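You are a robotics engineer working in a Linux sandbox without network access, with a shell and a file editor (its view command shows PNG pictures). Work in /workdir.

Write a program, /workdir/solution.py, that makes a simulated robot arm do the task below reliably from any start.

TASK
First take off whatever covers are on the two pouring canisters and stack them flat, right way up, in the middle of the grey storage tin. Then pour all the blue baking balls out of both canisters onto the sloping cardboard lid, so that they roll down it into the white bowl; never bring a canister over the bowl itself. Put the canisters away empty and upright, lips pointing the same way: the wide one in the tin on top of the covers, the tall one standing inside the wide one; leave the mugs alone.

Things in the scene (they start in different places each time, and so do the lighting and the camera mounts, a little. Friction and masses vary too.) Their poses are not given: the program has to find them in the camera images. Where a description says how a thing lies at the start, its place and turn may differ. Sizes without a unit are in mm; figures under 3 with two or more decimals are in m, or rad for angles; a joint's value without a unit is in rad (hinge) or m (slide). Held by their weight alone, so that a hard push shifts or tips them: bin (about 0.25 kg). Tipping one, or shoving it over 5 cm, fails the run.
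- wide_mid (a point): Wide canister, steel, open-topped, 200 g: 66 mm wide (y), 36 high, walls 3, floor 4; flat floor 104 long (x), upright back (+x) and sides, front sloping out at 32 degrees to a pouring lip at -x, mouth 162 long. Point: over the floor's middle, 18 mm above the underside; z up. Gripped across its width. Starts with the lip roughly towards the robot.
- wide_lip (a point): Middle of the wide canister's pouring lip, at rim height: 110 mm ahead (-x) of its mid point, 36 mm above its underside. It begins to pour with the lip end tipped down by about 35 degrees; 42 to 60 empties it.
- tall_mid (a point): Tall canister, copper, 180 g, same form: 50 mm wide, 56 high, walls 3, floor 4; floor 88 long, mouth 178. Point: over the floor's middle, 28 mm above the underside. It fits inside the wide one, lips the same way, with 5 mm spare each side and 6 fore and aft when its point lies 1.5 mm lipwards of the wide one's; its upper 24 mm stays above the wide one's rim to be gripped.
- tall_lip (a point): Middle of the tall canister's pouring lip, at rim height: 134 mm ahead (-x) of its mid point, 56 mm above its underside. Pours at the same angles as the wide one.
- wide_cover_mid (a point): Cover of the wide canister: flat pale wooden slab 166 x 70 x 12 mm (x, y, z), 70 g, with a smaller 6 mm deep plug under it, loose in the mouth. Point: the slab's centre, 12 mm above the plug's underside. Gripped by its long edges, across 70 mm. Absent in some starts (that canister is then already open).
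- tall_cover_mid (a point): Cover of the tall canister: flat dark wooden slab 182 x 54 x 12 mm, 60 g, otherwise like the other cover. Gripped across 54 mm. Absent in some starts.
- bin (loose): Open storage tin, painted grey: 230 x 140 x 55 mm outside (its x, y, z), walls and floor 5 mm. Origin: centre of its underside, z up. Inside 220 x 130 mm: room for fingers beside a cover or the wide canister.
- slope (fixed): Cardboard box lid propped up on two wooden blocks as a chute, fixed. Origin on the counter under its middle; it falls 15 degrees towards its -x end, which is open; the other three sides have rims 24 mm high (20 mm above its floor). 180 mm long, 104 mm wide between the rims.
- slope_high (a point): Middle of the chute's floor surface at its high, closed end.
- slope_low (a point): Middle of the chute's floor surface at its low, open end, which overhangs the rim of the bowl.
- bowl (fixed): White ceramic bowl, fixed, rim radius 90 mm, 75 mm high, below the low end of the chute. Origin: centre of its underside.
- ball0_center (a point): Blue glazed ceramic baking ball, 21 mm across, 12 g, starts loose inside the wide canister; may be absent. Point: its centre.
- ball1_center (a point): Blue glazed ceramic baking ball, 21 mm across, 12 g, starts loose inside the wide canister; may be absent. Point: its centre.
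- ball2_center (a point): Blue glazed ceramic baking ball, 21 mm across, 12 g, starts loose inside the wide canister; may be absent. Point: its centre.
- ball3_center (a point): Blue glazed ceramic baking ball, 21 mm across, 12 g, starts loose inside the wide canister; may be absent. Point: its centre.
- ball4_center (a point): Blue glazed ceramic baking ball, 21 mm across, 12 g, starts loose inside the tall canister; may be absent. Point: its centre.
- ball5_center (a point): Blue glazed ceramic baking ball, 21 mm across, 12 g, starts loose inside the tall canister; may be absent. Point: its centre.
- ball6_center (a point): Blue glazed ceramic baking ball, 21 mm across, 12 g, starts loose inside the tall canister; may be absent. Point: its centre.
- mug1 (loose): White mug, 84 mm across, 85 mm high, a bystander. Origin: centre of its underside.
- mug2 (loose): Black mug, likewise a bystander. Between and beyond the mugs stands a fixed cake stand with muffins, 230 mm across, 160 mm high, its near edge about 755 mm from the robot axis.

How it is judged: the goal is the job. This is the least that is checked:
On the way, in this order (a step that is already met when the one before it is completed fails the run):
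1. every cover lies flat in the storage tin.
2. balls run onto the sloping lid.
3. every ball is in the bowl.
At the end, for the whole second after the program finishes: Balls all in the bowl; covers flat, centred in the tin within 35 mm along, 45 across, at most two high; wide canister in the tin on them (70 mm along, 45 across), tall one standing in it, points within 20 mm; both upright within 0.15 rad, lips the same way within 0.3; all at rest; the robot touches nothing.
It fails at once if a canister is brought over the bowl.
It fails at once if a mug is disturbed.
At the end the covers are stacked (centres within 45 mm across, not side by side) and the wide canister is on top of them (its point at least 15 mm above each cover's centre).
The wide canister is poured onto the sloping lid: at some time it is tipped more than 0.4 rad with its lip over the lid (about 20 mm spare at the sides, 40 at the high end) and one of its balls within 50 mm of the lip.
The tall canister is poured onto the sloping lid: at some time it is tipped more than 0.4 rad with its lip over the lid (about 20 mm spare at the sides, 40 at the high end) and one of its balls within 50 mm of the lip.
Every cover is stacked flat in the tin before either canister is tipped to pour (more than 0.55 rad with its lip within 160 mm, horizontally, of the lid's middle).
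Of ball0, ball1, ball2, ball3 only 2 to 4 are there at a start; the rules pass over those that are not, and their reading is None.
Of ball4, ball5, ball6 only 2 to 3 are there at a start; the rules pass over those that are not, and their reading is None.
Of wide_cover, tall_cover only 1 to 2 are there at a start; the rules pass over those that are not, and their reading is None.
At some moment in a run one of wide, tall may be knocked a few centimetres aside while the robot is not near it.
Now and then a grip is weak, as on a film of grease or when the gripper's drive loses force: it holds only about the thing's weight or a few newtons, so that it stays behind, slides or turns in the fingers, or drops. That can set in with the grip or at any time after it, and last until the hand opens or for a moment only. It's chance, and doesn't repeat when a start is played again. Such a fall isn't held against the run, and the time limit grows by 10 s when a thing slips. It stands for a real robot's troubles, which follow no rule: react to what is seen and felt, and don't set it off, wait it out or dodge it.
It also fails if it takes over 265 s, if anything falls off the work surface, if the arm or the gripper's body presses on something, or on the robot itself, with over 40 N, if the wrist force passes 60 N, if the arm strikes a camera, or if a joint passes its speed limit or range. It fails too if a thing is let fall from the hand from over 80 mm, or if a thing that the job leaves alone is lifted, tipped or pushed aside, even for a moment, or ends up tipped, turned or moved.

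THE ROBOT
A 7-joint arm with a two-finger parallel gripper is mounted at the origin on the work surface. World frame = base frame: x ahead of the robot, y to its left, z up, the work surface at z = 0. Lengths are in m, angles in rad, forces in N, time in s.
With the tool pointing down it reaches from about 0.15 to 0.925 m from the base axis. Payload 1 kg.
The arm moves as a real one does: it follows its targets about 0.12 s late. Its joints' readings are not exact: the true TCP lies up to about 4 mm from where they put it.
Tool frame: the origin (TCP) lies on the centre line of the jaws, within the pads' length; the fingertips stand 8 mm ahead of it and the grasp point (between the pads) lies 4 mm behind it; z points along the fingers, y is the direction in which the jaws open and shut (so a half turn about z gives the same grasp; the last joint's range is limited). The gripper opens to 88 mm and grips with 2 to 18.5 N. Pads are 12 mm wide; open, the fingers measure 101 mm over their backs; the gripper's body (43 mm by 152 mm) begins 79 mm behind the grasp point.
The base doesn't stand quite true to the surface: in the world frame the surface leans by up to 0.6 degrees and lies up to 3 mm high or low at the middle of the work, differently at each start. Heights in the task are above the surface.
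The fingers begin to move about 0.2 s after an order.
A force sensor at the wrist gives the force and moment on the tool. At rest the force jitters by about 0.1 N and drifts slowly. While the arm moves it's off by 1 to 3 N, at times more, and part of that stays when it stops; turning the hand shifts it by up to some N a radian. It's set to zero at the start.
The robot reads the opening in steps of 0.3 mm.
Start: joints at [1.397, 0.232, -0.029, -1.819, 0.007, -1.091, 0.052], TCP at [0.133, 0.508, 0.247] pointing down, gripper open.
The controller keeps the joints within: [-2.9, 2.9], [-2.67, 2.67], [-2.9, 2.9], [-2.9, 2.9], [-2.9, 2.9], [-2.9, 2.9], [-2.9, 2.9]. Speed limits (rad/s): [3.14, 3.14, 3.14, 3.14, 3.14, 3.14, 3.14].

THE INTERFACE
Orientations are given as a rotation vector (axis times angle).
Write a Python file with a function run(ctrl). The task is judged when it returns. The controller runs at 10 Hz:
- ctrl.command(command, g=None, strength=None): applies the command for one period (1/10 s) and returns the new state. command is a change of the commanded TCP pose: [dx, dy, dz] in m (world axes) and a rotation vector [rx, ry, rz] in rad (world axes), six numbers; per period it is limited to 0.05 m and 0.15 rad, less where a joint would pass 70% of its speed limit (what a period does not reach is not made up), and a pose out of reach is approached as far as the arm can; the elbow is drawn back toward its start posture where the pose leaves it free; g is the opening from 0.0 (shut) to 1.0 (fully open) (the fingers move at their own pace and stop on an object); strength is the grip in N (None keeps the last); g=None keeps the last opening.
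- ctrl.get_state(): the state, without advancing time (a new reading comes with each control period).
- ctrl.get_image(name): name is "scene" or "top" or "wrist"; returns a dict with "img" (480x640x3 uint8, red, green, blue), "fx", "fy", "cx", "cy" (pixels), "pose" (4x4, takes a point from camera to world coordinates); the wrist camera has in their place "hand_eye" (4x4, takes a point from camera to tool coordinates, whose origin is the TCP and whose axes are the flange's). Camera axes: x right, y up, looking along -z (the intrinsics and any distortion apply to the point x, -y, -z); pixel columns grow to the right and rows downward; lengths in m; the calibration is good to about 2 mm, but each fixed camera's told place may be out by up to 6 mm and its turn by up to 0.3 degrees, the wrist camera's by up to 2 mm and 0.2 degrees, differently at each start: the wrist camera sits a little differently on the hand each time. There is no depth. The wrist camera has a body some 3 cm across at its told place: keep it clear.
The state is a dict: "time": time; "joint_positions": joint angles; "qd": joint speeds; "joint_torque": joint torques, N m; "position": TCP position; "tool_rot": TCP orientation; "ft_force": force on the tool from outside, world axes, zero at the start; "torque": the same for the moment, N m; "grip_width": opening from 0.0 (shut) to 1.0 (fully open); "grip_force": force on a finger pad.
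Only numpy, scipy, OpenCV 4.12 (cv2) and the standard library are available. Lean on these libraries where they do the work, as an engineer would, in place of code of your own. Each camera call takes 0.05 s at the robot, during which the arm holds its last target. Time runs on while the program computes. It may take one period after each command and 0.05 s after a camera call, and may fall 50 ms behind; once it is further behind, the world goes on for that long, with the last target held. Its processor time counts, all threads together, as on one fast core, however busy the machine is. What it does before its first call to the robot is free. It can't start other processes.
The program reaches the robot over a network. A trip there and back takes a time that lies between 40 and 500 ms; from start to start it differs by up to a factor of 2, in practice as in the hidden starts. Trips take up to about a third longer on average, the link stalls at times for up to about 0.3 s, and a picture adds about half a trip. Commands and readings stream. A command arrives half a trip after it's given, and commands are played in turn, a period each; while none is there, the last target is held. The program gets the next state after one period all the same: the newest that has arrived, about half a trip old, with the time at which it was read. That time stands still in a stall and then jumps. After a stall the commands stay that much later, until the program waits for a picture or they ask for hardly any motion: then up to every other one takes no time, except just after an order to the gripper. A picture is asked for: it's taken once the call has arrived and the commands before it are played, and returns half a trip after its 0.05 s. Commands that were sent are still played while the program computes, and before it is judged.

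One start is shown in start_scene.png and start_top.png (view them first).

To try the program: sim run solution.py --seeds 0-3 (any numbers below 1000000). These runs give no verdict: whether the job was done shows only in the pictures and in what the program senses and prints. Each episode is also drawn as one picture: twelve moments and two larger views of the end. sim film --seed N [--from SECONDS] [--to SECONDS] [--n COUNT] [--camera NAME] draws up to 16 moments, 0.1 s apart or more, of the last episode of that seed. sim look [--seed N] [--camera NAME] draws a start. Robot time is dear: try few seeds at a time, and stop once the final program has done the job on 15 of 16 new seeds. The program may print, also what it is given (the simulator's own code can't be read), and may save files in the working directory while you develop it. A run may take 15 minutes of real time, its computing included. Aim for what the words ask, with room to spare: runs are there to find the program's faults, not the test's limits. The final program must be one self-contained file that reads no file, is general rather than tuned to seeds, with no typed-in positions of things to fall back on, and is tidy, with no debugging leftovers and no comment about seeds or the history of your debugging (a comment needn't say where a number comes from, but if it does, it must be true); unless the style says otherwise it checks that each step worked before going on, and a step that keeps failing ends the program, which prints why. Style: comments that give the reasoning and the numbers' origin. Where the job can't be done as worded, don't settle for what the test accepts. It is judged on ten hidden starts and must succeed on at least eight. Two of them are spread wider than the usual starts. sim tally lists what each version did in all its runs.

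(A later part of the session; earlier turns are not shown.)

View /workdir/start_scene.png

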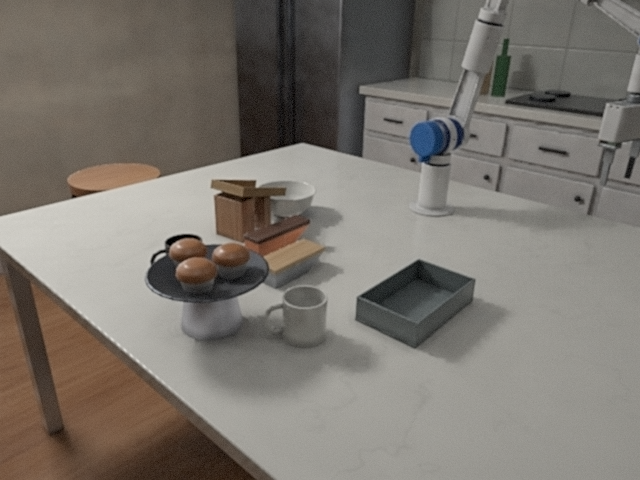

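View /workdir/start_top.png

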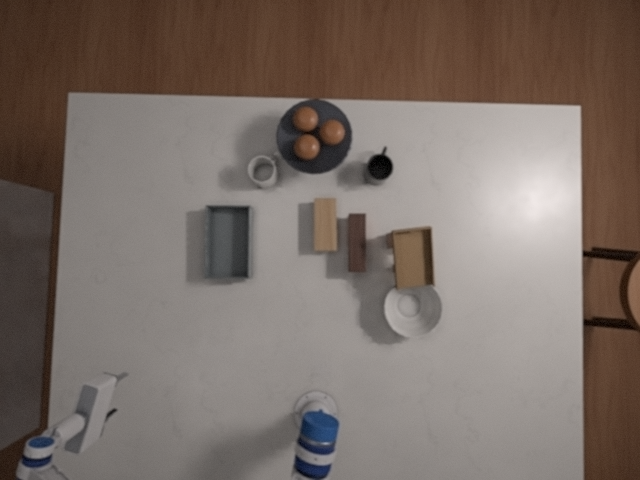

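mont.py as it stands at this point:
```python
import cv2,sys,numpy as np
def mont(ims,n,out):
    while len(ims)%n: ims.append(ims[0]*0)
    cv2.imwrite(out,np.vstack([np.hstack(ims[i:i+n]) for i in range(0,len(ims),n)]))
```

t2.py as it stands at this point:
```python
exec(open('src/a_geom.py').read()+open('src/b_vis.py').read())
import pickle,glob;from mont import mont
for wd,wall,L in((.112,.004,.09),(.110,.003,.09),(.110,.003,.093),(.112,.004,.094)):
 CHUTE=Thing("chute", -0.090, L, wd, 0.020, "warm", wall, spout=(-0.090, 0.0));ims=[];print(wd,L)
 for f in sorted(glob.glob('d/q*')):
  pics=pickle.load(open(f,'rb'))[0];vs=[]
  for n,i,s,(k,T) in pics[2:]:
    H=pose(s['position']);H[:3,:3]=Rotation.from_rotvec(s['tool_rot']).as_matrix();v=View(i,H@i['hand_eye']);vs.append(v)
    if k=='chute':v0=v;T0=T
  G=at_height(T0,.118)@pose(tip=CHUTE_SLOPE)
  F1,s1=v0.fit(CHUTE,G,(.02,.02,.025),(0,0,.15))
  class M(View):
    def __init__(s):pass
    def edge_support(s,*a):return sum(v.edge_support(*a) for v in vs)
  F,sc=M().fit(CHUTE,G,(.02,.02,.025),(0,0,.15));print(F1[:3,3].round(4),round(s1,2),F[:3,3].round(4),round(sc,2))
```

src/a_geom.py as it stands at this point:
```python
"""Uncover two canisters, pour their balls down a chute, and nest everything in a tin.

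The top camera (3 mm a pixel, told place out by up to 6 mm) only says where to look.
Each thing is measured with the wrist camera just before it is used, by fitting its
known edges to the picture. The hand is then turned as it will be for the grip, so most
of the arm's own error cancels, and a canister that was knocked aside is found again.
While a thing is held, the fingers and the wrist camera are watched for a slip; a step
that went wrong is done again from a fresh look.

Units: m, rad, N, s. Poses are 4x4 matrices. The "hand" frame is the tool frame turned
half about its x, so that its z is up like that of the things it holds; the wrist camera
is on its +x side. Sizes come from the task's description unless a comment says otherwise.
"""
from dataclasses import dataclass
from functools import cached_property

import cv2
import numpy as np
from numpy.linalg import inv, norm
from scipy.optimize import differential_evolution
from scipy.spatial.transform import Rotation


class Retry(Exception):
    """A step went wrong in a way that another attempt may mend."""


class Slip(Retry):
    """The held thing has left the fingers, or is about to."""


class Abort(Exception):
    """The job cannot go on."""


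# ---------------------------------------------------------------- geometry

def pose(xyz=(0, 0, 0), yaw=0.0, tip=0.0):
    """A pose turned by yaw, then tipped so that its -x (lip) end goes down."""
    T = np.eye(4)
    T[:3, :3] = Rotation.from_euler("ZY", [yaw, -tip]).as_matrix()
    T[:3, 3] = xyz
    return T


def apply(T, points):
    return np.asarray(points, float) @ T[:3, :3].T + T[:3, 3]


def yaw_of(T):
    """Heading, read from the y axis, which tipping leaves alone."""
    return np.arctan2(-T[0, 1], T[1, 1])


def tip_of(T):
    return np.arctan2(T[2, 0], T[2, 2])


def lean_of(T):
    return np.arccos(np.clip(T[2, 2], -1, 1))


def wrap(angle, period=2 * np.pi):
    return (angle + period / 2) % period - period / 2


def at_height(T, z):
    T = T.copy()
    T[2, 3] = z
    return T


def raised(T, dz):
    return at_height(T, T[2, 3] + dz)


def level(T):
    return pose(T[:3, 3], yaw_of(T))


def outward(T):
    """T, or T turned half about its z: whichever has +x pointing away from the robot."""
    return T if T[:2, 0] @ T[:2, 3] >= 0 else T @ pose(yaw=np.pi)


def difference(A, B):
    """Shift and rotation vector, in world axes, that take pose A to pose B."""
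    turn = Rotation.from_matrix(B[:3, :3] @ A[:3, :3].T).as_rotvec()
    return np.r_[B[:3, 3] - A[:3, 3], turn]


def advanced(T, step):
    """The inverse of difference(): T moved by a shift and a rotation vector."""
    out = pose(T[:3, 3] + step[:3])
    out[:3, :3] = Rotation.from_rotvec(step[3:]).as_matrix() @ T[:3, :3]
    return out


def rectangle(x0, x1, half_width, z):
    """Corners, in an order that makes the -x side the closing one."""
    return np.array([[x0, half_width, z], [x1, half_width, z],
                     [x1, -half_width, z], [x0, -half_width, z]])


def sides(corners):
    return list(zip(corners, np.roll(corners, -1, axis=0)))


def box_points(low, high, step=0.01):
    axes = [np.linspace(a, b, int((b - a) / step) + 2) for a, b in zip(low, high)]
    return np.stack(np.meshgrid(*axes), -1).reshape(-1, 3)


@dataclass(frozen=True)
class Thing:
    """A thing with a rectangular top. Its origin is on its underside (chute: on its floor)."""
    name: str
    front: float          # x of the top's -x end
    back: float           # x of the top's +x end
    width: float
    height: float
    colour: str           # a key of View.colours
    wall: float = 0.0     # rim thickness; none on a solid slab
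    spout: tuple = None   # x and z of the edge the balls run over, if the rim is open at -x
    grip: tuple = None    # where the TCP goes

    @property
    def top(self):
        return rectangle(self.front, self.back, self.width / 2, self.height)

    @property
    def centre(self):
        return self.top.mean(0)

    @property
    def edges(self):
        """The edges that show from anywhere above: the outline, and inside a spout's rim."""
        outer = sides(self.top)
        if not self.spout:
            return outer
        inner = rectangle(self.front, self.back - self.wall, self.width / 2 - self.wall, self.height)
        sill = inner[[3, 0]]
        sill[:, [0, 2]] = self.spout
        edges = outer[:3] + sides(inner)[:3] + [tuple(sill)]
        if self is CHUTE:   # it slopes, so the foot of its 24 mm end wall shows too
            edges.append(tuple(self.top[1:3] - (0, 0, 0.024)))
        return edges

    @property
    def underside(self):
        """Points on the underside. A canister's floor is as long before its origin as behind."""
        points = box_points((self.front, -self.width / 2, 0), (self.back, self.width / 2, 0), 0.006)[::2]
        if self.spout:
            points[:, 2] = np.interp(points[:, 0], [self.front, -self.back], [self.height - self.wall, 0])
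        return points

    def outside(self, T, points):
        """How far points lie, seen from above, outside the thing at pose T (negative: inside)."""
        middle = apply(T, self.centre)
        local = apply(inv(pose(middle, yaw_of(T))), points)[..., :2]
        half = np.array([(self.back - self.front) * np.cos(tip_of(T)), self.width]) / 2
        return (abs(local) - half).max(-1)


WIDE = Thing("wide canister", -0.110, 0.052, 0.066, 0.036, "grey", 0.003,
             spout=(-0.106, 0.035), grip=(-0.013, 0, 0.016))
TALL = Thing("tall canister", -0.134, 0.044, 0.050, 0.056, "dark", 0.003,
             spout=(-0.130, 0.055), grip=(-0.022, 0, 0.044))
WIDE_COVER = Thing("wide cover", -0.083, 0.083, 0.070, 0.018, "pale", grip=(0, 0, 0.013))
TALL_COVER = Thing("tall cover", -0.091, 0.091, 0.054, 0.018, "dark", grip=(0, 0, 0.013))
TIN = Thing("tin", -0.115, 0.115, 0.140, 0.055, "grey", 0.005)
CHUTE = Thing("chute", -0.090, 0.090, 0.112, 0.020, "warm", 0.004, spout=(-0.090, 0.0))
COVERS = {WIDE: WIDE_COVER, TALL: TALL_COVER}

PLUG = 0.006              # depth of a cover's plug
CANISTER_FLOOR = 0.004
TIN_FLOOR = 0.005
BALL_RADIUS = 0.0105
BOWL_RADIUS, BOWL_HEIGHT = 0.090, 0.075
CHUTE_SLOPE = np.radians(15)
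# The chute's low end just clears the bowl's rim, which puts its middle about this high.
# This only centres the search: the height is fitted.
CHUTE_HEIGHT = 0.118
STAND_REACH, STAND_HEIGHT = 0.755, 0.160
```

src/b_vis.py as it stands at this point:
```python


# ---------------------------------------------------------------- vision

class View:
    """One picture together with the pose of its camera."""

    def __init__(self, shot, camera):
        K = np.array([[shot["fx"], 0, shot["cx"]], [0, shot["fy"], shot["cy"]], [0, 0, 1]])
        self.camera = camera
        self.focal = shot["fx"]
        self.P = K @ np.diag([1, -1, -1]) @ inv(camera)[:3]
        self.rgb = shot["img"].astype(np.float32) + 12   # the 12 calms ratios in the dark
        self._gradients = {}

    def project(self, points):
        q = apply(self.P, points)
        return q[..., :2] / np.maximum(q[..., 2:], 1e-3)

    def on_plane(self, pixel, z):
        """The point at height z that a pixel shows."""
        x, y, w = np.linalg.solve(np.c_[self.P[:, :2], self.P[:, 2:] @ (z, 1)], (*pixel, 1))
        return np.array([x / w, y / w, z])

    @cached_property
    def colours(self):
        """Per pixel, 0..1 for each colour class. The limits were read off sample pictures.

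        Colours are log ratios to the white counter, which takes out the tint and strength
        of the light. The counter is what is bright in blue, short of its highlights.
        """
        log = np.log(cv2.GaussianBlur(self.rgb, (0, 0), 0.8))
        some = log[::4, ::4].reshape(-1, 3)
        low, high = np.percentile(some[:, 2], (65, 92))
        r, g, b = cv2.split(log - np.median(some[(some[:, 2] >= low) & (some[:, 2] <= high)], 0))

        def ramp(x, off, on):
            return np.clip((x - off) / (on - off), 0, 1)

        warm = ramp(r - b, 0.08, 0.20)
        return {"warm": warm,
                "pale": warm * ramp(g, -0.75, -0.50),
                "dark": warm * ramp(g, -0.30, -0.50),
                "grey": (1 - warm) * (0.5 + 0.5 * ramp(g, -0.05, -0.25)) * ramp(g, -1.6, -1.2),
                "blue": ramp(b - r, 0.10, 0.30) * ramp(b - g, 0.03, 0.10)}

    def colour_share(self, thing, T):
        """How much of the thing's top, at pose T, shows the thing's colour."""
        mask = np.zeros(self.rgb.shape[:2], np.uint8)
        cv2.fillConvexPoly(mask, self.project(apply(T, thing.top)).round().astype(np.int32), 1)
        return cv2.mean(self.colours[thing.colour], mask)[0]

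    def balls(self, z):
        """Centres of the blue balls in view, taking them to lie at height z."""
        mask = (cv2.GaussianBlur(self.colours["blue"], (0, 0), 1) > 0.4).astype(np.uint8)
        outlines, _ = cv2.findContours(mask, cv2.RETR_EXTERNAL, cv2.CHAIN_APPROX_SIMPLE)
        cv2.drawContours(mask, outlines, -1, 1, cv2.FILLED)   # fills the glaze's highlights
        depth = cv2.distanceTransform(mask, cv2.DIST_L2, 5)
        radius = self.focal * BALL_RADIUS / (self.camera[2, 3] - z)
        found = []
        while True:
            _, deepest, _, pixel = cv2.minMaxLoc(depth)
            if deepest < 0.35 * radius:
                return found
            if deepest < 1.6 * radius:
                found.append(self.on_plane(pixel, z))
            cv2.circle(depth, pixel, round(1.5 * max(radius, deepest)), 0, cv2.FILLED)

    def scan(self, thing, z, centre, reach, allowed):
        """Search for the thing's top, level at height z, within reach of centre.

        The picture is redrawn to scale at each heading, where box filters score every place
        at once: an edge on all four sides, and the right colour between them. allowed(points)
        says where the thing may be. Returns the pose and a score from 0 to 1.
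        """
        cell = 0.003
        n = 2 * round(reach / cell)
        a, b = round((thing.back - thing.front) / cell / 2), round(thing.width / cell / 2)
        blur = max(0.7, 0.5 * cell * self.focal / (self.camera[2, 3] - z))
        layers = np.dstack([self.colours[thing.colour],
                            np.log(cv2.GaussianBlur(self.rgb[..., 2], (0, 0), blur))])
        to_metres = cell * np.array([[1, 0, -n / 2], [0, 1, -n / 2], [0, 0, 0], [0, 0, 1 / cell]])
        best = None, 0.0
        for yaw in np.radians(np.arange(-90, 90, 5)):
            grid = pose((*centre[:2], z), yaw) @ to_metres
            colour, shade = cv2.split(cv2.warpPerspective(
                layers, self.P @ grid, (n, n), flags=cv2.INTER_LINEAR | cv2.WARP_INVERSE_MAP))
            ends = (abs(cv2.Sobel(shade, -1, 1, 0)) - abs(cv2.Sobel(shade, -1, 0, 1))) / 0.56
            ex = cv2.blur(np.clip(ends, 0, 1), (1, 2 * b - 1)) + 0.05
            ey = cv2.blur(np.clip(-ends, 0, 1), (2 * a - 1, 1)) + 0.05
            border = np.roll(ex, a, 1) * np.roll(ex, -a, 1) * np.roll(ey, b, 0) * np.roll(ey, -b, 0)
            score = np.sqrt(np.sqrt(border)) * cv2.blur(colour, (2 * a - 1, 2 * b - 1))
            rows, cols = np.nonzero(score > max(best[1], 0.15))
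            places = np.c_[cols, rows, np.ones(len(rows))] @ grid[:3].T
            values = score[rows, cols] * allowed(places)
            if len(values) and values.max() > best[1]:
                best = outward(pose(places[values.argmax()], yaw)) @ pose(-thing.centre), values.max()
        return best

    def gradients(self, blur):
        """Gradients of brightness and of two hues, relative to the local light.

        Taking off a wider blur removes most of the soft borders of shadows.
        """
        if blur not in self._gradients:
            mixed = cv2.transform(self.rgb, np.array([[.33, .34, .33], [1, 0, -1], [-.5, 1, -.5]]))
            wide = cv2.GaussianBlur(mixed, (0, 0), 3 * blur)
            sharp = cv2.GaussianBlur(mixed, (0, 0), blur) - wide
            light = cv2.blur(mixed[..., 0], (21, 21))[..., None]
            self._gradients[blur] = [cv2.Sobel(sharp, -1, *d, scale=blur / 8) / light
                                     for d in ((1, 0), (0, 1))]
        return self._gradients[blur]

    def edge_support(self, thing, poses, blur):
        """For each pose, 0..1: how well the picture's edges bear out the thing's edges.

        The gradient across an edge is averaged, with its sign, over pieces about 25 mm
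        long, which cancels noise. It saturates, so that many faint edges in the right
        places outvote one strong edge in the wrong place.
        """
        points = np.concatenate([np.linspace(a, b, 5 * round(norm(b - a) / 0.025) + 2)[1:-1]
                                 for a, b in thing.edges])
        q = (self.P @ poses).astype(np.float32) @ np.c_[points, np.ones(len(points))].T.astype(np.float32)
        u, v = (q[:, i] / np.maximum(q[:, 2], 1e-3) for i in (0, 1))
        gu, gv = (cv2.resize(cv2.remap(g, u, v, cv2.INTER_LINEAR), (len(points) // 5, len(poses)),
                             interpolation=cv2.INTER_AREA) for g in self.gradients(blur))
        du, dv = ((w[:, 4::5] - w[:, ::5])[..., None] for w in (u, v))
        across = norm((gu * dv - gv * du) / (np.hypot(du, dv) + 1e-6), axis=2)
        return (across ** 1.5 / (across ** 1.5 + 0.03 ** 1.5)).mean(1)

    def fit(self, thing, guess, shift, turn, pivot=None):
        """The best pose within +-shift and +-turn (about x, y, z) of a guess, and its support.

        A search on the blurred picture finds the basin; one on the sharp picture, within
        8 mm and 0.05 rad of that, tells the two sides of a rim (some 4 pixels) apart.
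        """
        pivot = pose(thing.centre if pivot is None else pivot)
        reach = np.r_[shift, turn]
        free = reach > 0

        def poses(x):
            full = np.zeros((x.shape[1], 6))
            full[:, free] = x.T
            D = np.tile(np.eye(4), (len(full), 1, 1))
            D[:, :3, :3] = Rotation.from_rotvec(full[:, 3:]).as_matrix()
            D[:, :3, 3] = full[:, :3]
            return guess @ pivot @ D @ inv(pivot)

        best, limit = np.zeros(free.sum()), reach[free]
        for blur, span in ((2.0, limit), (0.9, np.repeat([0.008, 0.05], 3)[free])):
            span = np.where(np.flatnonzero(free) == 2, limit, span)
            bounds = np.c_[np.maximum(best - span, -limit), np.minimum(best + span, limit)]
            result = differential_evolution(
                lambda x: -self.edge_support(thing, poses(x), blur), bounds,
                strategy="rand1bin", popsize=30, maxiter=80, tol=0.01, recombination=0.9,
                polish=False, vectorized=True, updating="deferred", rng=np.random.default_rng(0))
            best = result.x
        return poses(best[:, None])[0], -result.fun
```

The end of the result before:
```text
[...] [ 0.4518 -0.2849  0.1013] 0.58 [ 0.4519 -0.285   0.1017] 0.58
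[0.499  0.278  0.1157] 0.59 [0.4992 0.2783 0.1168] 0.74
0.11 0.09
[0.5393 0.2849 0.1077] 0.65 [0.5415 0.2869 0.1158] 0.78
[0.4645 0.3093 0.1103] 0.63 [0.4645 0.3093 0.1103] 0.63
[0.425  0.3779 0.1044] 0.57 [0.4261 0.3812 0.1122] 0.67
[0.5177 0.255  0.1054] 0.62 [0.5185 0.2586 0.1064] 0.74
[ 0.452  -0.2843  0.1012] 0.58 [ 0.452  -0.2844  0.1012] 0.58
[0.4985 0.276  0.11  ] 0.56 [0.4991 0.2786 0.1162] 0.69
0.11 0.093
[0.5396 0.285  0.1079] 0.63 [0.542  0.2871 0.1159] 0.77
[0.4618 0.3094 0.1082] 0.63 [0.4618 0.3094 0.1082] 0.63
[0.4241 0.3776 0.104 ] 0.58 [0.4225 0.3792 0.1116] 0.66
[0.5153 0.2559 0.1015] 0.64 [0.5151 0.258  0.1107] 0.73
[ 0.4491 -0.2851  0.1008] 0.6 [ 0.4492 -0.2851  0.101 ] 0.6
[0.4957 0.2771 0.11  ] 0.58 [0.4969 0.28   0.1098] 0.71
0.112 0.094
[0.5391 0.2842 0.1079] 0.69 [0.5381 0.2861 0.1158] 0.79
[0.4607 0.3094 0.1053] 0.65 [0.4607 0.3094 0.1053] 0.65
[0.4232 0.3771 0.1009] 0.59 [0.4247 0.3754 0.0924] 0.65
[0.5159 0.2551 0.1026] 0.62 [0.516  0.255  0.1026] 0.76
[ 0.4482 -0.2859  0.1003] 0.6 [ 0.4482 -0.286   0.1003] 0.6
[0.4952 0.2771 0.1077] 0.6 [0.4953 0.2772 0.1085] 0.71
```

```bash
cd /workdir; python3 - <<'E'
s=open('src/a_geom.py').read()
s=s.replace('"chute", -0.090, 0.090','"chute", -0.090, 0.094').replace("CHUTE_HEIGHT = 0.118","CHUTE_HEIGHT = 0.106\nBOWL_AHEAD = 0.143        # from the chute's middle to the bowl's, measured in wrist pictures")
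open('src/a_geom.py','w').write(s)
s=open('src/b_vis.py').read()
s=s.replace('''def balls(self, z):
        """Centres of the blue balls in view, taking them to lie at height z."""
        mask = (cv2.GaussianBlur(self.colours["blue"], (0, 0), 1) > 0.4).astype(np.uint8)
''','''def balls(self, z, copper=None):
        """Centres of the blue balls in view, taking them to lie at height z.

        Copper's glow turns them grey, so within that outline whatever is not warm counts.
        """
        blue = self.colours["blue"]
        if copper is not None:
            blue = (1 - self.colours["warm"]) * self.mask(copper)
        mask = (cv2.GaussianBlur(blue, (0, 0), 1) > 0.4).astype(np.uint8)
''')
s=s.replace('''        mask = np.zeros(self.rgb.shape[:2], np.uint8)
        cv2.fillConvexPoly(mask, self.project(apply(T, thing.top)).round().astype(np.int32), 1)
        return cv2.mean(self.colours[thing.colour], mask)[0]
''','''        return cv2.mean(self.colours[thing.colour], self.mask(apply(T, thing.top)))[0]
''').replace('''    def colour_share''','''    def mask(self, corners):
        mask = np.zeros(self.rgb.shape[:2], np.uint8)
        return cv2.fillConvexPoly(mask, self.project(corners).round().astype(np.int32), 1)

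    def colour_share''')
open('src/b_vis.py','w').write(s)
E
cat > src/c_arm.py <<'E'


# ---------------------------------------------------------------- arm

HAND_TO_TOOL = np.diag([1.0, -1, -1, 1])
PERIOD = 0.1
OPENING = 0.088
GRIP_FORCE = 18.5         # all there is: the narrow pads must keep a tipped canister from turning


class Arm:
    """Absolute, smooth motion on top of the controller's relative commands."""

    def __init__(self, ctrl):
        self.ctrl = ctrl
        self.state = ctrl.get_state()
        self.target = self.hand
        self.watch = None   # called after each period; it may raise to cut a motion short

    @property
    def hand(self):
        T = pose(self.state["position"])
        T[:3, :3] = Rotation.from_rotvec(self.state["tool_rot"]).as_matrix()
        return T @ HAND_TO_TOOL

    @property
    def width(self):
        return self.state["grip_width"] * OPENING

    @property
    def force(self):
        return np.asarray(self.state["ft_force"])

    def step(self, target=None, **fingers):
        target = self.target if target is None else target
        self.state = self.ctrl.command(difference(self.target, target), **fingers)
        self.target = target
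        if self.watch:
            self.watch()

    def wait(self, seconds):
        for _ in range(round(seconds / PERIOD)):
            self.step()

    def follow(self, path, speed=0.25, turn_speed=0.7):
        """Run through the poses. A 0.5 s smoothing rounds the corners and ramps the speed."""
        path = [self.target, *path]
        legs = [difference(a, b) for a, b in zip(path, path[1:])]
        times = np.cumsum([0] + [max(norm(d[:3]) / speed, norm(d[3:]) / turn_speed, 1e-6) for d in legs])
        knots = np.array([difference(path[0], T) for T in path])
        ticks = PERIOD * np.arange(-3, np.ceil(times[-1] / PERIOD) + 5)
        track = [np.convolve(np.interp(ticks, times, k), np.ones(5) / 5, "valid") for k in knots.T]
        for offset in np.transpose(track):
            self.step(advanced(path[0], offset))

    def settle(self):
        """Wait until the arm is at rest on its target, making up motion the controller dropped."""
        goal = self.target
        for _ in range(3):
            # 1.4 s covers the slowest trip (0.67), a stall (0.3) and the arm's own lag.
            deadline = self.state["time"] + 1.4
            while True:
                self.step()
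                error = difference(self.hand, goal)
                still = norm(self.state["qd"]) < 0.03
                if still and norm(error[:3]) < 0.002 and norm(error[3:]) < 0.008:
                    return
                if self.state["time"] > deadline + (0 if still else 1):
                    break
            self.target = self.hand
            self.follow([goal], 0.1, 0.3)
        raise Retry("the arm does not reach its target")

    def move(self, *path, **speeds):
        self.follow(path, **speeds)
        self.settle()

    def fingers(self, width, strength=GRIP_FORCE):
        """Open or shut the fingers, and wait until they arrive or stop on something."""
        closing = width < self.width
        self.step(g=width / OPENING, strength=strength)
        deadline, widths = self.state["time"] + 2.5, {}
        while self.state["time"] < deadline and abs(self.width - width) > 0.0015:
            self.step()
            widths[self.state["time"]] = self.width   # by time, as a stalled link repeats itself
            steady = len(widths) > 3 and np.ptp(list(widths.values())[-3:]) < 0.0005
            if closing and steady and self.state["grip_force"] > strength / 2:
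                break

    def view(self, name="wrist"):
        """A picture. It is taken after all earlier commands, so it also brings the state up to date."""
        shot = self.ctrl.get_image(name)
        self.state = self.ctrl.get_state()
        return View(shot, self.hand @ HAND_TO_TOOL @ shot["hand_eye"] if name == "wrist" else shot["pose"])
E
cat > src/d_job.py <<'E'


class Job:
    def __init__(self, ctrl):
        self.arm = Arm(ctrl)
        self.at = {}
        self.table = 0.0

    def survey(self):
        view = self.arm.view("top")
        def allowed(p):
            ok = (norm(p[:, :2], axis=1) < 0.85) & (p[:, 0] > 0.1)
            for t, T in self.at.items():
                ok &= t.outside(T, p) > 0.02
            return ok
        def scan(t, z):
            return view.scan(t, z + t.height, (0.5, 0), 0.63, allowed)
        self.at[CHUTE] = scan(CHUTE, CHUTE_HEIGHT)[0] @ pose(tip=CHUTE_SLOPE)
        self.at[TIN] = scan(TIN, 0)[0]
        self.at[TALL] = at_height(scan(TALL, 0.006)[0], 0)
        T, s = scan(WIDE_COVER, 0.03)
        self.at[WIDE] = T @ pose((0.029, 0, -0.03)) if s > 0.35 else scan(WIDE, 0)[0]

    def look(self, t, T):
        goal = at_height(level(T) @ pose(t.centre - (0.02, 0, 0)), max(0.2, T[2, 3] + t.height + (0.21 if t is TIN else 0.16)))
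        z = max(goal[2, 3], self.arm.target[2, 3])
        self.arm.move(at_height(self.arm.target, max(.19, self.arm.target[2, 3])), goal)
        return self.arm.view()

    def locate(self, t, dz=0.004):
        v = self.look(t, self.at[t])
        self.at[t], s = v.fit(t, level(self.at[t]), (0.02, 0.02, dz), (0, 0, 0.15))
        return self.at[t]

    def inhand(self, t):
        v = self.arm.view()
        T, s = v.fit(t, self.arm.hand @ pose(-np.array(t.grip)), (0.012, 0.003, 0.012), (0, 0.3, 0), t.grip)
        print("inhand", t.name, s, self.arm.force.round(2), self.arm.state["torque"].round(3))

    def pick(self, t):
        G = self.locate(t) @ pose(t.grip)
        self.arm.move(at_height(G, 0.17), raised(G, 0.03))
        self.arm.move(G, speed=0.06)
        self.arm.fingers(0)
        self.inhand(t)
        self.arm.move(raised(G, 0.02), speed=0.06)
        self.inhand(t)

    def place(self, t, T):
        G = T @ pose(t.grip)
        z = 0.11 + t.grip[2]
        z = max(z, self.arm.target[2, 3])
        self.arm.move(at_height(self.arm.target, z), at_height(G, z), at_height(G, .1 + t.grip[2]))
        self.inhand(t)
        self.arm.move(raised(G, 0.006), speed=0.1)
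        f0 = self.arm.force[2]
        for i in range(8):
            self.arm.step(raised(self.arm.target, -0.0015)); self.arm.wait(0.2); self.arm.view()
            print("touch", i, round(self.arm.hand[2, 3] - G[2, 3], 4), round(self.arm.force[2] - f0, 2))
            if self.arm.force[2] - f0 > 2: break
        self.at[t] = self.arm.hand @ pose(-np.array(t.grip))
        self.arm.fingers(OPENING)
        self.locate(t)

    def pour(self, t):
        C = self.at[CHUTE]
        lip = apply(C, (0.035, 0, 0)); yaw = yaw_of(C)
        path = []
        for tip in np.linspace(0, 0.85, 12):
            T = pose(lip, yaw, tip) @ pose((-t.front, 0, -t.height))
            p = apply(inv(C) @ T, t.underside)
            p = p[p[:, 0] < 0.102]
            need = np.where((p[:, 0] > 0.082) | (abs(p[:, 1]) > 0.046), 0.02, 0) + 0.008 - p[:, 2]
            path.append(raised(T, need.max() / np.cos(CHUTE_SLOPE)) @ pose(t.grip))
        z = 0.17 + t.grip[2]
        self.arm.move(at_height(self.arm.target, z), at_height(path[0], z), path[0])
        self.inhand(t)
        self.arm.move(*path, turn_speed=0.25)
        print("q", self.arm.state["joint_positions"].round(2))
        self.arm.wait(0.7)
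        self.inhand(t)
        self.arm.move(*path[::-1], at_height(path[0], z), turn_speed=0.4)
        self.inhand(t)

    def run(self):
        self.survey()
        for t in sorted((TIN, CHUTE), key=lambda t: -self.at[t][1, 3]):
            self.at[t], s = self.look(t, self.at[t]).fit(t, self.at[t], (0.02, 0.02, 0.012), (0, 0, 0.15))
        top = TIN_FLOOR
        for c, k in COVERS.items():
            v = self.look(c, self.at[c])
            A, a = v.fit(c, self.at[c], (0.02, 0.02, 0.007), (0, 0, 0.15))
            B, b = v.fit(k, self.at[c] @ pose(c.centre - (0, 0, PLUG)), (0.02, 0.02, 0.007), (0, 0, 0.15))
            if b * v.colour_share(k, B) > a * v.colour_share(c, A):
                self.at[k] = B
                self.pick(k)
                self.place(k, at_height(self.at[TIN], top))
                top = self.at[k][2, 3] + k.height
        self.pick(WIDE); self.pour(WIDE); self.place(WIDE, at_height(self.at[TIN], top) @ pose((0.02, 0, 0)))
        self.pick(TALL); self.pour(TALL); self.place(TALL, self.at[WIDE] @ pose((-0.0015, 0, 0.004)))


def run(ctrl):
    Job(ctrl).run()
E
cat > src/z_dbg.txt <<'E'

import pickle as _pk
_run=run; _REC=dict(pics=[],log=[],fits=[]); _now=[0]
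_fit=View.fit
def _f(self,thing,guess,*a,**k):
    T,s=_fit(self,thing,guess,*a,**k)
    _REC['fits'].append((len(_REC['pics'])-1,thing.name,T,s,[self.project(apply(T,np.linspace(p,q,12))) for p,q in thing.edges],(inv(guess)@T),self.colour_share(thing,T),self.camera))
    return T,s
View.fit=_f
import builtins as _b
def print(*a): _b.print('%.1f'%_now[0],*a)
class _C:
    def __init__(s,c): s.c=c
    def get_state(s): return s.c.get_state()
    def command(s,*a,**k):
        a,k=_inject(s,a,k)
        r=s.c.command(*a,**k);_REC['log'].append(r);_now[0]=r['time'];return r
    def get_image(s,n):
        r=s.c.get_image(n);_REC['pics'].append((n,r,s.c.get_state()));return r
def _inject(s,a,k): return a,k
def run(ctrl):
    c=_C(ctrl)
    try:_run(c)
    finally:
        i='%d'%(_REC['pics'][0][1]['pose'][0,3]*1e7%1e5);print('rec',i)
        _pk.dump(_REC,open('d/r%s.pkl'%i,'wb'))
E
cat > b.sh <<'E'
cat src/*.py > solution.py; cat solution.py src/z_dbg.txt > dev.py
E
cat > show.py <<'E'
import pickle,sys,cv2,numpy as np;from mont import mont
from scipy.spatial.transform import Rotation as Ro
R=pickle.load(open('d/r%s.pkl'%sys.argv[1],'rb'));a,b=[float(x) for x in sys.argv[2:4]] if len(sys.argv)>2 else (0,999);ims=[]
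for i,(n,p,s) in enumerate(R['pics']):
    F=[f for f in R['fits'] if f[0]==i]
    if not a<=s['time']<=b or not(F or n!='wrist' or len(sys.argv)>4):continue
    im=p['img'][...,::-1].copy()
    for f,c in zip(F,[(0,255,0),(0,0,255),(255,255,0),(255,0,255)]*9):
        print('%.1f'%s['time'],f[1],'s%.2f c%.2f'%(f[3],f[6]),(f[2][:3,3]*1000).round(1),'d',(f[5][:3,3]*1000).round(1),Ro.from_matrix(f[5][:3,:3]).as_rotvec().round(3))
        for q in np.concatenate(f[4]):
            if abs(q).max()<999:cv2.circle(im,tuple(q.round().astype(int)),2,c,-1)
    cv2.putText(im,'%.1f'%s['time'],(5,30),0,1,(0,255,255),2);ims.append(cv2.resize(im,(384,288),interpolation=cv2.INTER_AREA))
mont(ims,min(5,len(ims)),'m.png')
E
sh b.sh; time sim run dev.py --seeds 1
```

```text
seed 1: stopped at 32.97 s: the program stopped with an error, or used up its computing time (32.97 s, 1.81 s of it while the program computed)
  peaks (forces smoothed over 0.04 s; joint_speed as a share of its limit): {'wrist_N': 43.25, 'joint_speed': 0.32}
  printed:
    Traceback (most recent call last):
      File "/workdir/dev.py", line 572, in run
        try:_run(c)
            ~~~~^^^
      File "/workdir/dev.py", line 549, in run
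        Job(ctrl).run()
        ~~~~~~~~~~~~~^^
      File "/workdir/dev.py", line 542, in run
        self.place(k, at_height(self.at[TIN], top))
        ~~~~~~~~~~^^^^^^^^^^^^^^^^^^^^^^^^^^^^^^^^^
      File "/workdir/dev.py", line 500, in place
        self.arm.move(raised(G, 0.006), speed=0.1)
        ~~~~~~~~~~~~~^^^^^^^^^^^^^^^^^^^^^^^^^^^^^
      File "/workdir/dev.py", line 427, in move
        self.settle()
        ~~~~~~~~~~~^^
      File "/workdir/dev.py", line 423, in settle
        raise Retry("the arm does not reach its target")
    program.Retry: the arm does not reach its target
    21.4 inhand wide cover 0.45744234323501587 [-1.93  0.1   1.9 ] [-0.007  0.113 -0.006]
    22.7 inhand wide cover 0.47768107056617737 [-1.13  0.39 -0.55] [ 0.001  0.01  -0.003]
    25.5 inhand wide cover 0.5758987665176392 [-0.67 -0.09 -0.62] [-0.01   0.009  0.011]
    32.9 rec 48527
seed 1 drawn, picture: /workdir/pics/film_11_1.png
1 run

real	0m34.041s
user	0m0.030s
sys	0m0.003s
```

```bash
cd /workdir; python3 show.py 48527; cat > lg.py <<'E'
import pickle,sys,numpy as np
R=pickle.load(open('d/r%s.pkl'%sys.argv[1],'rb'));a,b=[float(x) for x in sys.argv[2:4]];k=int(sys.argv[4]) if len(sys.argv)>4 else 1
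for s in [s for s in R['log'] if a<=s['time']<=b][::k]: print('%.2f'%s['time'],*(s['position']*1000).round(1),'w%.1f g%.1f F'%(s['grip_width']*88,s['grip_force']),*s['ft_force'].round(1),'M',*s['torque'].round(2))
E
python3 lg.py 48527 20.4 22.5 2; python3 lg.py 48527 26 28.6 2
```

View /workdir/m.png

```text
7.5 chute s0.60 c0.94 [492.3 292.  112.8] d [ 0.5 -2.5  6.9] [ 0.     0.    -0.114]
14.9 tin s0.37 c0.99 [ 473.7 -325.7    1. ] d [-19.7 -16.8   1. ] [ 0.     0.    -0.001]
16.9 wide canister s0.27 c0.02 [ 643.4 -155.4    6.5] d [8.7 4.  6.5] [0.    0.    0.017]
16.9 wide cover s0.48 c0.99 [ 612.  -152.    27.2] d [ 6.5 -0.8 -2.8] [0.    0.    0.001]
18.1 wide cover s0.49 c0.99 [ 611.5 -152.5   26.3] d [-0.3 -0.6 -0.9] [ 0.     0.    -0.002]
21.6 wide cover s0.46 c0.98 [ 613.2 -151.6   26.9] d [1.4 1.5 0.6] [-0.    -0.002  0.   ]
22.8 wide cover s0.48 c0.98 [ 613.  -151.3   46.6] d [1.2 1.5 0.5] [ 0.    -0.001  0.   ]
25.7 wide cover s0.58 c0.99 [ 473.7 -322.9  101.9] d [1.2 2.2 2.3] [-0.    -0.004 -0.   ]
20.48 611.4 -152.5 43.1 w88.1 g0.0 F -1.0 0.1 -0.3 M 0.0 0.02 -0.0
20.68 611.5 -152.5 39.6 w88.1 g0.0 F -1.1 0.1 0.2 M 0.01 -0.0 -0.02
20.88 611.6 -152.5 39.3 w88.1 g0.0 F -1.2 -0.0 0.1 M 0.0 -0.01 -0.01
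21.07 611.5 -152.5 39.3 w75.2 g0.0 F -1.3 0.0 0.2 M -0.01 -0.01 -0.01
21.28 611.5 -152.6 39.3 w69.8 g18.5 F -1.5 0.0 1.2 M -0.01 0.07 -0.0
21.87 611.6 -152.6 39.2 w69.8 g18.5 F -1.9 -0.1 2.7 M -0.0 0.11 -0.01
22.07 611.2 -152.2 39.5 w69.8 g18.5 F -0.6 -0.1 -0.7 M -0.03 0.01 -0.0
22.27 609.8 -151.8 45.5 w69.8 g18.5 F -0.8 0.1 -0.6 M 0.01 0.03 0.0
22.47 611.1 -152.3 54.0 w69.8 g18.5 F -1.2 0.0 -0.3 M 0.02 0.02 -0.0
26.03 473.7 -325.8 112.6 w69.8 g18.5 F -0.7 -0.1 -0.3 M 0.01 0.01 -0.01
26.23 474.9 -326.5 107.2 w69.8 g18.5 F -0.3 -0.3 -0.6 M 0.0 -0.01 -0.0
26.43 474.1 -326.0 92.3 w69.8 g18.5 F -0.9 -0.3 -1.1 M -0.01 -0.02 -0.01
26.63 473.8 -325.8 73.2 w69.8 g18.5 F -0.8 -0.2 -0.5 M 0.0 -0.0 -0.0
26.83 473.7 -326.0 53.7 w69.8 g18.5 F -2.5 0.3 2.1 M 0.11 0.04 0.0
27.03 474.0 -326.2 36.5 w69.8 g18.5 F -1.2 0.4 2.1 M 0.04 -0.14 -0.0
27.23 476.8 -328.6 33.7 w69.8 g18.5 F -5.8 4.6 31.8 M 1.18 0.89 -0.18
27.43 478.1 -329.8 33.5 w69.8 g18.5 F -6.1 4.9 37.0 M 1.23 0.95 -0.2
27.63 478.1 -329.8 33.5 w69.8 g18.5 F -6.2 5.1 36.7 M 1.27 0.97 -0.19
27.83 478.1 -329.8 33.5 w69.8 g18.5 F -6.0 5.0 36.6 M 1.27 0.97 -0.18
28.03 478.1 -329.8 33.5 w69.8 g18.5 F -6.1 5.0 36.7 M 1.28 0.98 -0.18
28.23 478.1 -329.8 33.5 w69.8 g18.5 F -6.1 5.0 36.6 M 1.26 0.98 -0.2
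28.43 478.1 -329.8 33.5 w69.8 g18.5 F -6.3 5.0 36.5 M 1.27 0.98 -0.19
```

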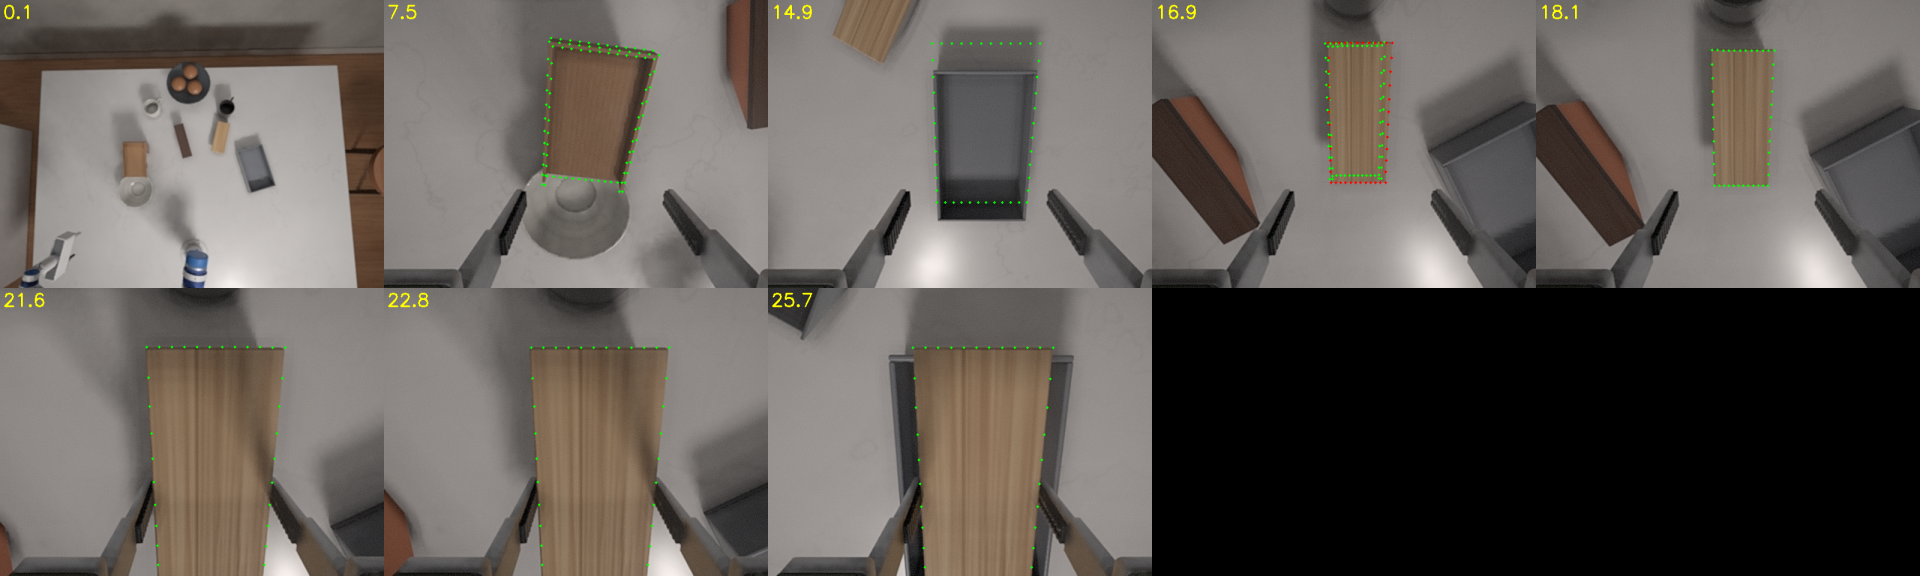

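```bash
cd /workdir; python3 - <<'E'
s=open('src/b_vis.py').read()
s=s.replace('''                "grey": (1 - warm) * (0.5''','''                "grey": (1 - warm) * ramp(g, -0.05, -0.25),
                "steel": (1 - warm) * (0.5''')
s=s.replace("Returns the pose and a score from 0 to 1.","Returns the best few (score from 0 to 1, pose), as a\n        shadow can outscore the thing that casts it.")
s=s.replace("best = None, 0.0\n","peaks = []\n")
a=s.index("            rows, cols = np.nonzero(score");b=s.index("    def gradients")
s=s[:a]+'''            rows, cols = np.nonzero((score > 0.15) & (score == cv2.dilate(score, np.ones((7, 7)))))
            places = np.c_[cols, rows, np.ones(len(rows))] @ grid[:3].T
            ok = allowed(places)
            peaks += [(s, p, yaw) for s, p in zip(score[rows, cols][ok], places[ok])]
        found = []
        while peaks and len(found) < 3:
            score, place, yaw = max(peaks, key=lambda peak: peak[0])
            found.append((score, outward(pose(place, yaw)) @ pose(-thing.centre)))
            peaks = [p for p in peaks if norm(p[1] - place) > 0.02 and p[0] > 0.6 * found[0][0]]
        return found

'''+s[b:]
open('src/b_vis.py','w').write(s)
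s=open('src/a_geom.py').read().replace('0.036, "grey"','0.036, "steel"');open('src/a_geom.py','w').write(s)
s=open('src/d_job.py').read()
s=s.replace("0.63, allowed)","0.63, allowed)[0][::-1] if t is not WIDE_COVER else (view.scan(t, z + t.height, (0.5, 0), 0.63, allowed)+[(0,0)])[0][::-1]")
s=s.replace("self.at[t], s = v.fit(t, level(self.at[t]), (0.02, 0.02, dz), (0, 0, 0.15))","self.at[t], s = self.best(v,t,level(self.at[t]),dz)")
s=s.replace("self.look(t, self.at[t]).fit(t, self.at[t], (0.02, 0.02, 0.012), (0, 0, 0.15))","self.best(self.look(t, self.at[t]),t,self.at[t],.012)")
s=s.replace("    def inhand","""    def best(self,v,t,G,dz):
        c=[G]+[T@pose(tip=tip_of(G)) for _,T in v.scan(t,G[2,3]+t.height,apply(G,t.centre),.22,lambda p:np.ones(len(p),bool))]
        return max([v.fit(t,T,(.015,.015,dz),(0,0,.15)) for T in c],key=lambda r:r[1]*v.colour_share(t,r[0]))

    def inhand""")
open('src/d_job.py','w').write(s)
s=open('show.py').read().replace("    im=p[","    F=sorted(F,key=lambda f:-f[3]*f[6])[:1]\n    im=p[");open('show.py','w').write(s)
E
sh b.sh; time sim run dev.py --seeds 1,3
```

```text
seed 1: ran (127.02 s, 7.72 s of it while the program computed)
  peaks (forces smoothed over 0.04 s; joint_speed as a share of its limit): {'wrist_N': 7.73, 'joint_speed': 0.32}
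  printed:
    21.9 inhand wide cover 0.4645557999610901 [-1.64  0.06  1.83] [-0.01   0.118 -0.015]
    23.1 inhand wide cover 0.4789969027042389 [-1.16  0.12 -0.71] [0.009 0.005 0.003]
    26.0 inhand wide cover 0.5375837683677673 [-0.8  -0.07 -0.74] [ 0.001  0.007 -0.005]
    28.2 touch 0 0.0045 0.19
    28.6 touch 1 0.003 0.15
    29.1 touch 2 0.0015 0.35
    29.6 touch 3 -0.0001 0.36
    30.1 touch 4 -0.0016 0.41
    30.6 touch 5 -0.0017 8.5
    45.8 inhand wide canister 0.4082264006137848 [-1.85  0.08  2.91] [-0.063  0.135 -0.016]
    47.1 inhand wide canister 0.3659825623035431 [-1.21  0.21 -1.92] [ 0.002  0.033 -0.009]
    52.0 inhand wide canister 0.418986976146698 [-1.07 -0.07 -1.97] [-0.009  0.027 -0.007]
    62.4 q [ 1.4   0.7  -0.96 -1.95 -0.08 -0.07  0.87]
    63.0 inhand wide canister 0.3735749125480652 [-1.24  0.08 -2.07] [ 0.025  0.465 -0.005]
    69.3 inhand wide canister 0.40270715951919556 [-1.21  0.14 -1.34] [ 0.009  0.02  -0.021]
    73.9 inhand wide canister 0.46207955479621887 [-0.72  0.13 -1.43] [-0.006  0.019 -0.003]
    76.1 touch 0 0.0045 -0.21
    76.6 touch 1 0.0029 -0.15
    77.1 touch 2 0.0015 0.07
    77.5 touch 3 -0.0 0.0
    78.0 touch 4 -0.0015 -0.05
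    78.5 touch 5 -0.0023 4.95
    90.3 inhand tall canister 0.3290463089942932 [-0.62  0.19  1.1 ] [ 0.056 -0.036 -0.009]
    91.6 inhand tall canister 0.3293416202068329 [-0.86 -0.16 -0.5 ] [ 0.001 -0.011 -0.003]
    94.2 inhand tall canister 0.35711735486984253 [-0.97 -0.11 -0.3 ] [-0.001 -0.029 -0.009]
    104.8 q [ 1.4   0.67 -0.96 -1.93 -0.14 -0.11  0.91]
    105.5 inhand tall canister 0.27655595541000366 [-1.23  0.08 -1.13] [ 0.007  0.296 -0.003]
    111.7 inhand tall canister 0.35891973972320557 [-1.   -0.1  -0.34] [-0.003 -0.018 -0.004]
    117.7 inhand tall canister 0.291826456785202 [-0.67 -0.06 -0.27] [-0.004 -0.016  0.008]
    119.8 touch 0 0.0044 0.16
    120.4 touch 1 0.003 0.26
    120.9 touch 2 0.0015 0.13
    121.4 touch 3 -0.0 0.22
    121.9 touch 4 -0.0015 0.16
    122.3 touch 5 -0.003 0.24
    122.8 touch 6 -0.0041 3.62
    125.1 rec 48527
seed 3: stopped at 85.16 s: the program stopped with an error, or used up its computing time (85.16 s, 5.67 s of it while the program computed)
  peaks (forces smoothed over 0.04 s; joint_speed as a share of its limit): {'wrist_N': 40.39, 'joint_speed': 0.35}
  printed:
    Traceback (most recent call last):
      File "/workdir/dev.py", line 582, in run
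        try:_run(c)
            ~~~~^^^
      File "/workdir/dev.py", line 559, in run
        Job(ctrl).run()
        ~~~~~~~~~~~~~^^
      File "/workdir/dev.py", line 554, in run
        self.pick(WIDE); self.pour(WIDE); self.place(WIDE, at_height(self.at[TIN], top) @ pose((0.02, 0, 0)))
                                          ~~~~~~~~~~^^^^^^^^^^^^^^^^^^^^^^^^^^^^^^^^^^^^^^^^^^^^^^^^^^^^^^^^^
      File "/workdir/dev.py", line 510, in place
        self.arm.move(raised(G, 0.006), speed=0.1)
        ~~~~~~~~~~~~~^^^^^^^^^^^^^^^^^^^^^^^^^^^^^
      File "/workdir/dev.py", line 433, in move
        self.settle()
        ~~~~~~~~~~~^^
      File "/workdir/dev.py", line 429, in settle
        raise Retry("the arm does not reach its target")
    program.Retry: the arm does not reach its target
    26.3 inhand wide cover 0.4536053240299225 [ 0.68 -0.23  2.15] [ 0.023 -0.079  0.002]
    27.7 inhand wide cover 0.471407949924469 [ 0.07 -0.47 -1.08] [-0.007  0.003  0.001]
    30.8 inhand wide cover 0.6279505491256714 [ 0.11 -0.24 -0.65] [-0.014 -0.013 -0.004]
    33.2 touch 0 0.0045 -0.04
    33.7 touch 1 0.0029 -0.24
    34.2 touch 2 0.0015 0.02
    34.7 touch 3 -0.0 -0.04
    35.2 touch 4 -0.0015 0.04
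    35.8 touch 5 -0.003 0.14
    36.3 touch 6 -0.0045 0.05
    36.8 touch 7 -0.0053 5.04
    50.8 inhand wide canister 0.41259804368019104 [-0.11 -0.49 -0.27] [0.026 0.042 0.007]
    52.3 inhand wide canister 0.44626882672309875 [ 0.1   0.02 -2.67] [0.003 0.008 0.005]
    54.9 inhand wide canister 0.4748368561267853 [ 0.04 -0.14 -2.42] [ 0.014  0.008 -0.006]
    65.4 q [ 1.34  0.77 -0.99 -1.93 -0.21 -0.14  1.13]
    66.2 inhand wide canister 0.4031401574611664 [-0.13 -0.26 -1.66] [0.129 0.514 0.002]
    72.3 inhand wide canister 0.4575224816799164 [ 0.14 -0.2  -1.94] [0.    0.011 0.004]
    77.4 inhand wide canister 0.508434534072876 [ 0.21 -0.12 -1.89] [ 0.004 -0.003 -0.003]
    85.1 rec 63089
seed 1 drawn, picture: /workdir/pics/film_13_1.png
seed 3 drawn, picture: /workdir/pics/film_13_3.png
2 run

real	1m50.496s
user	0m0.015s
sys	0m0.014s
```

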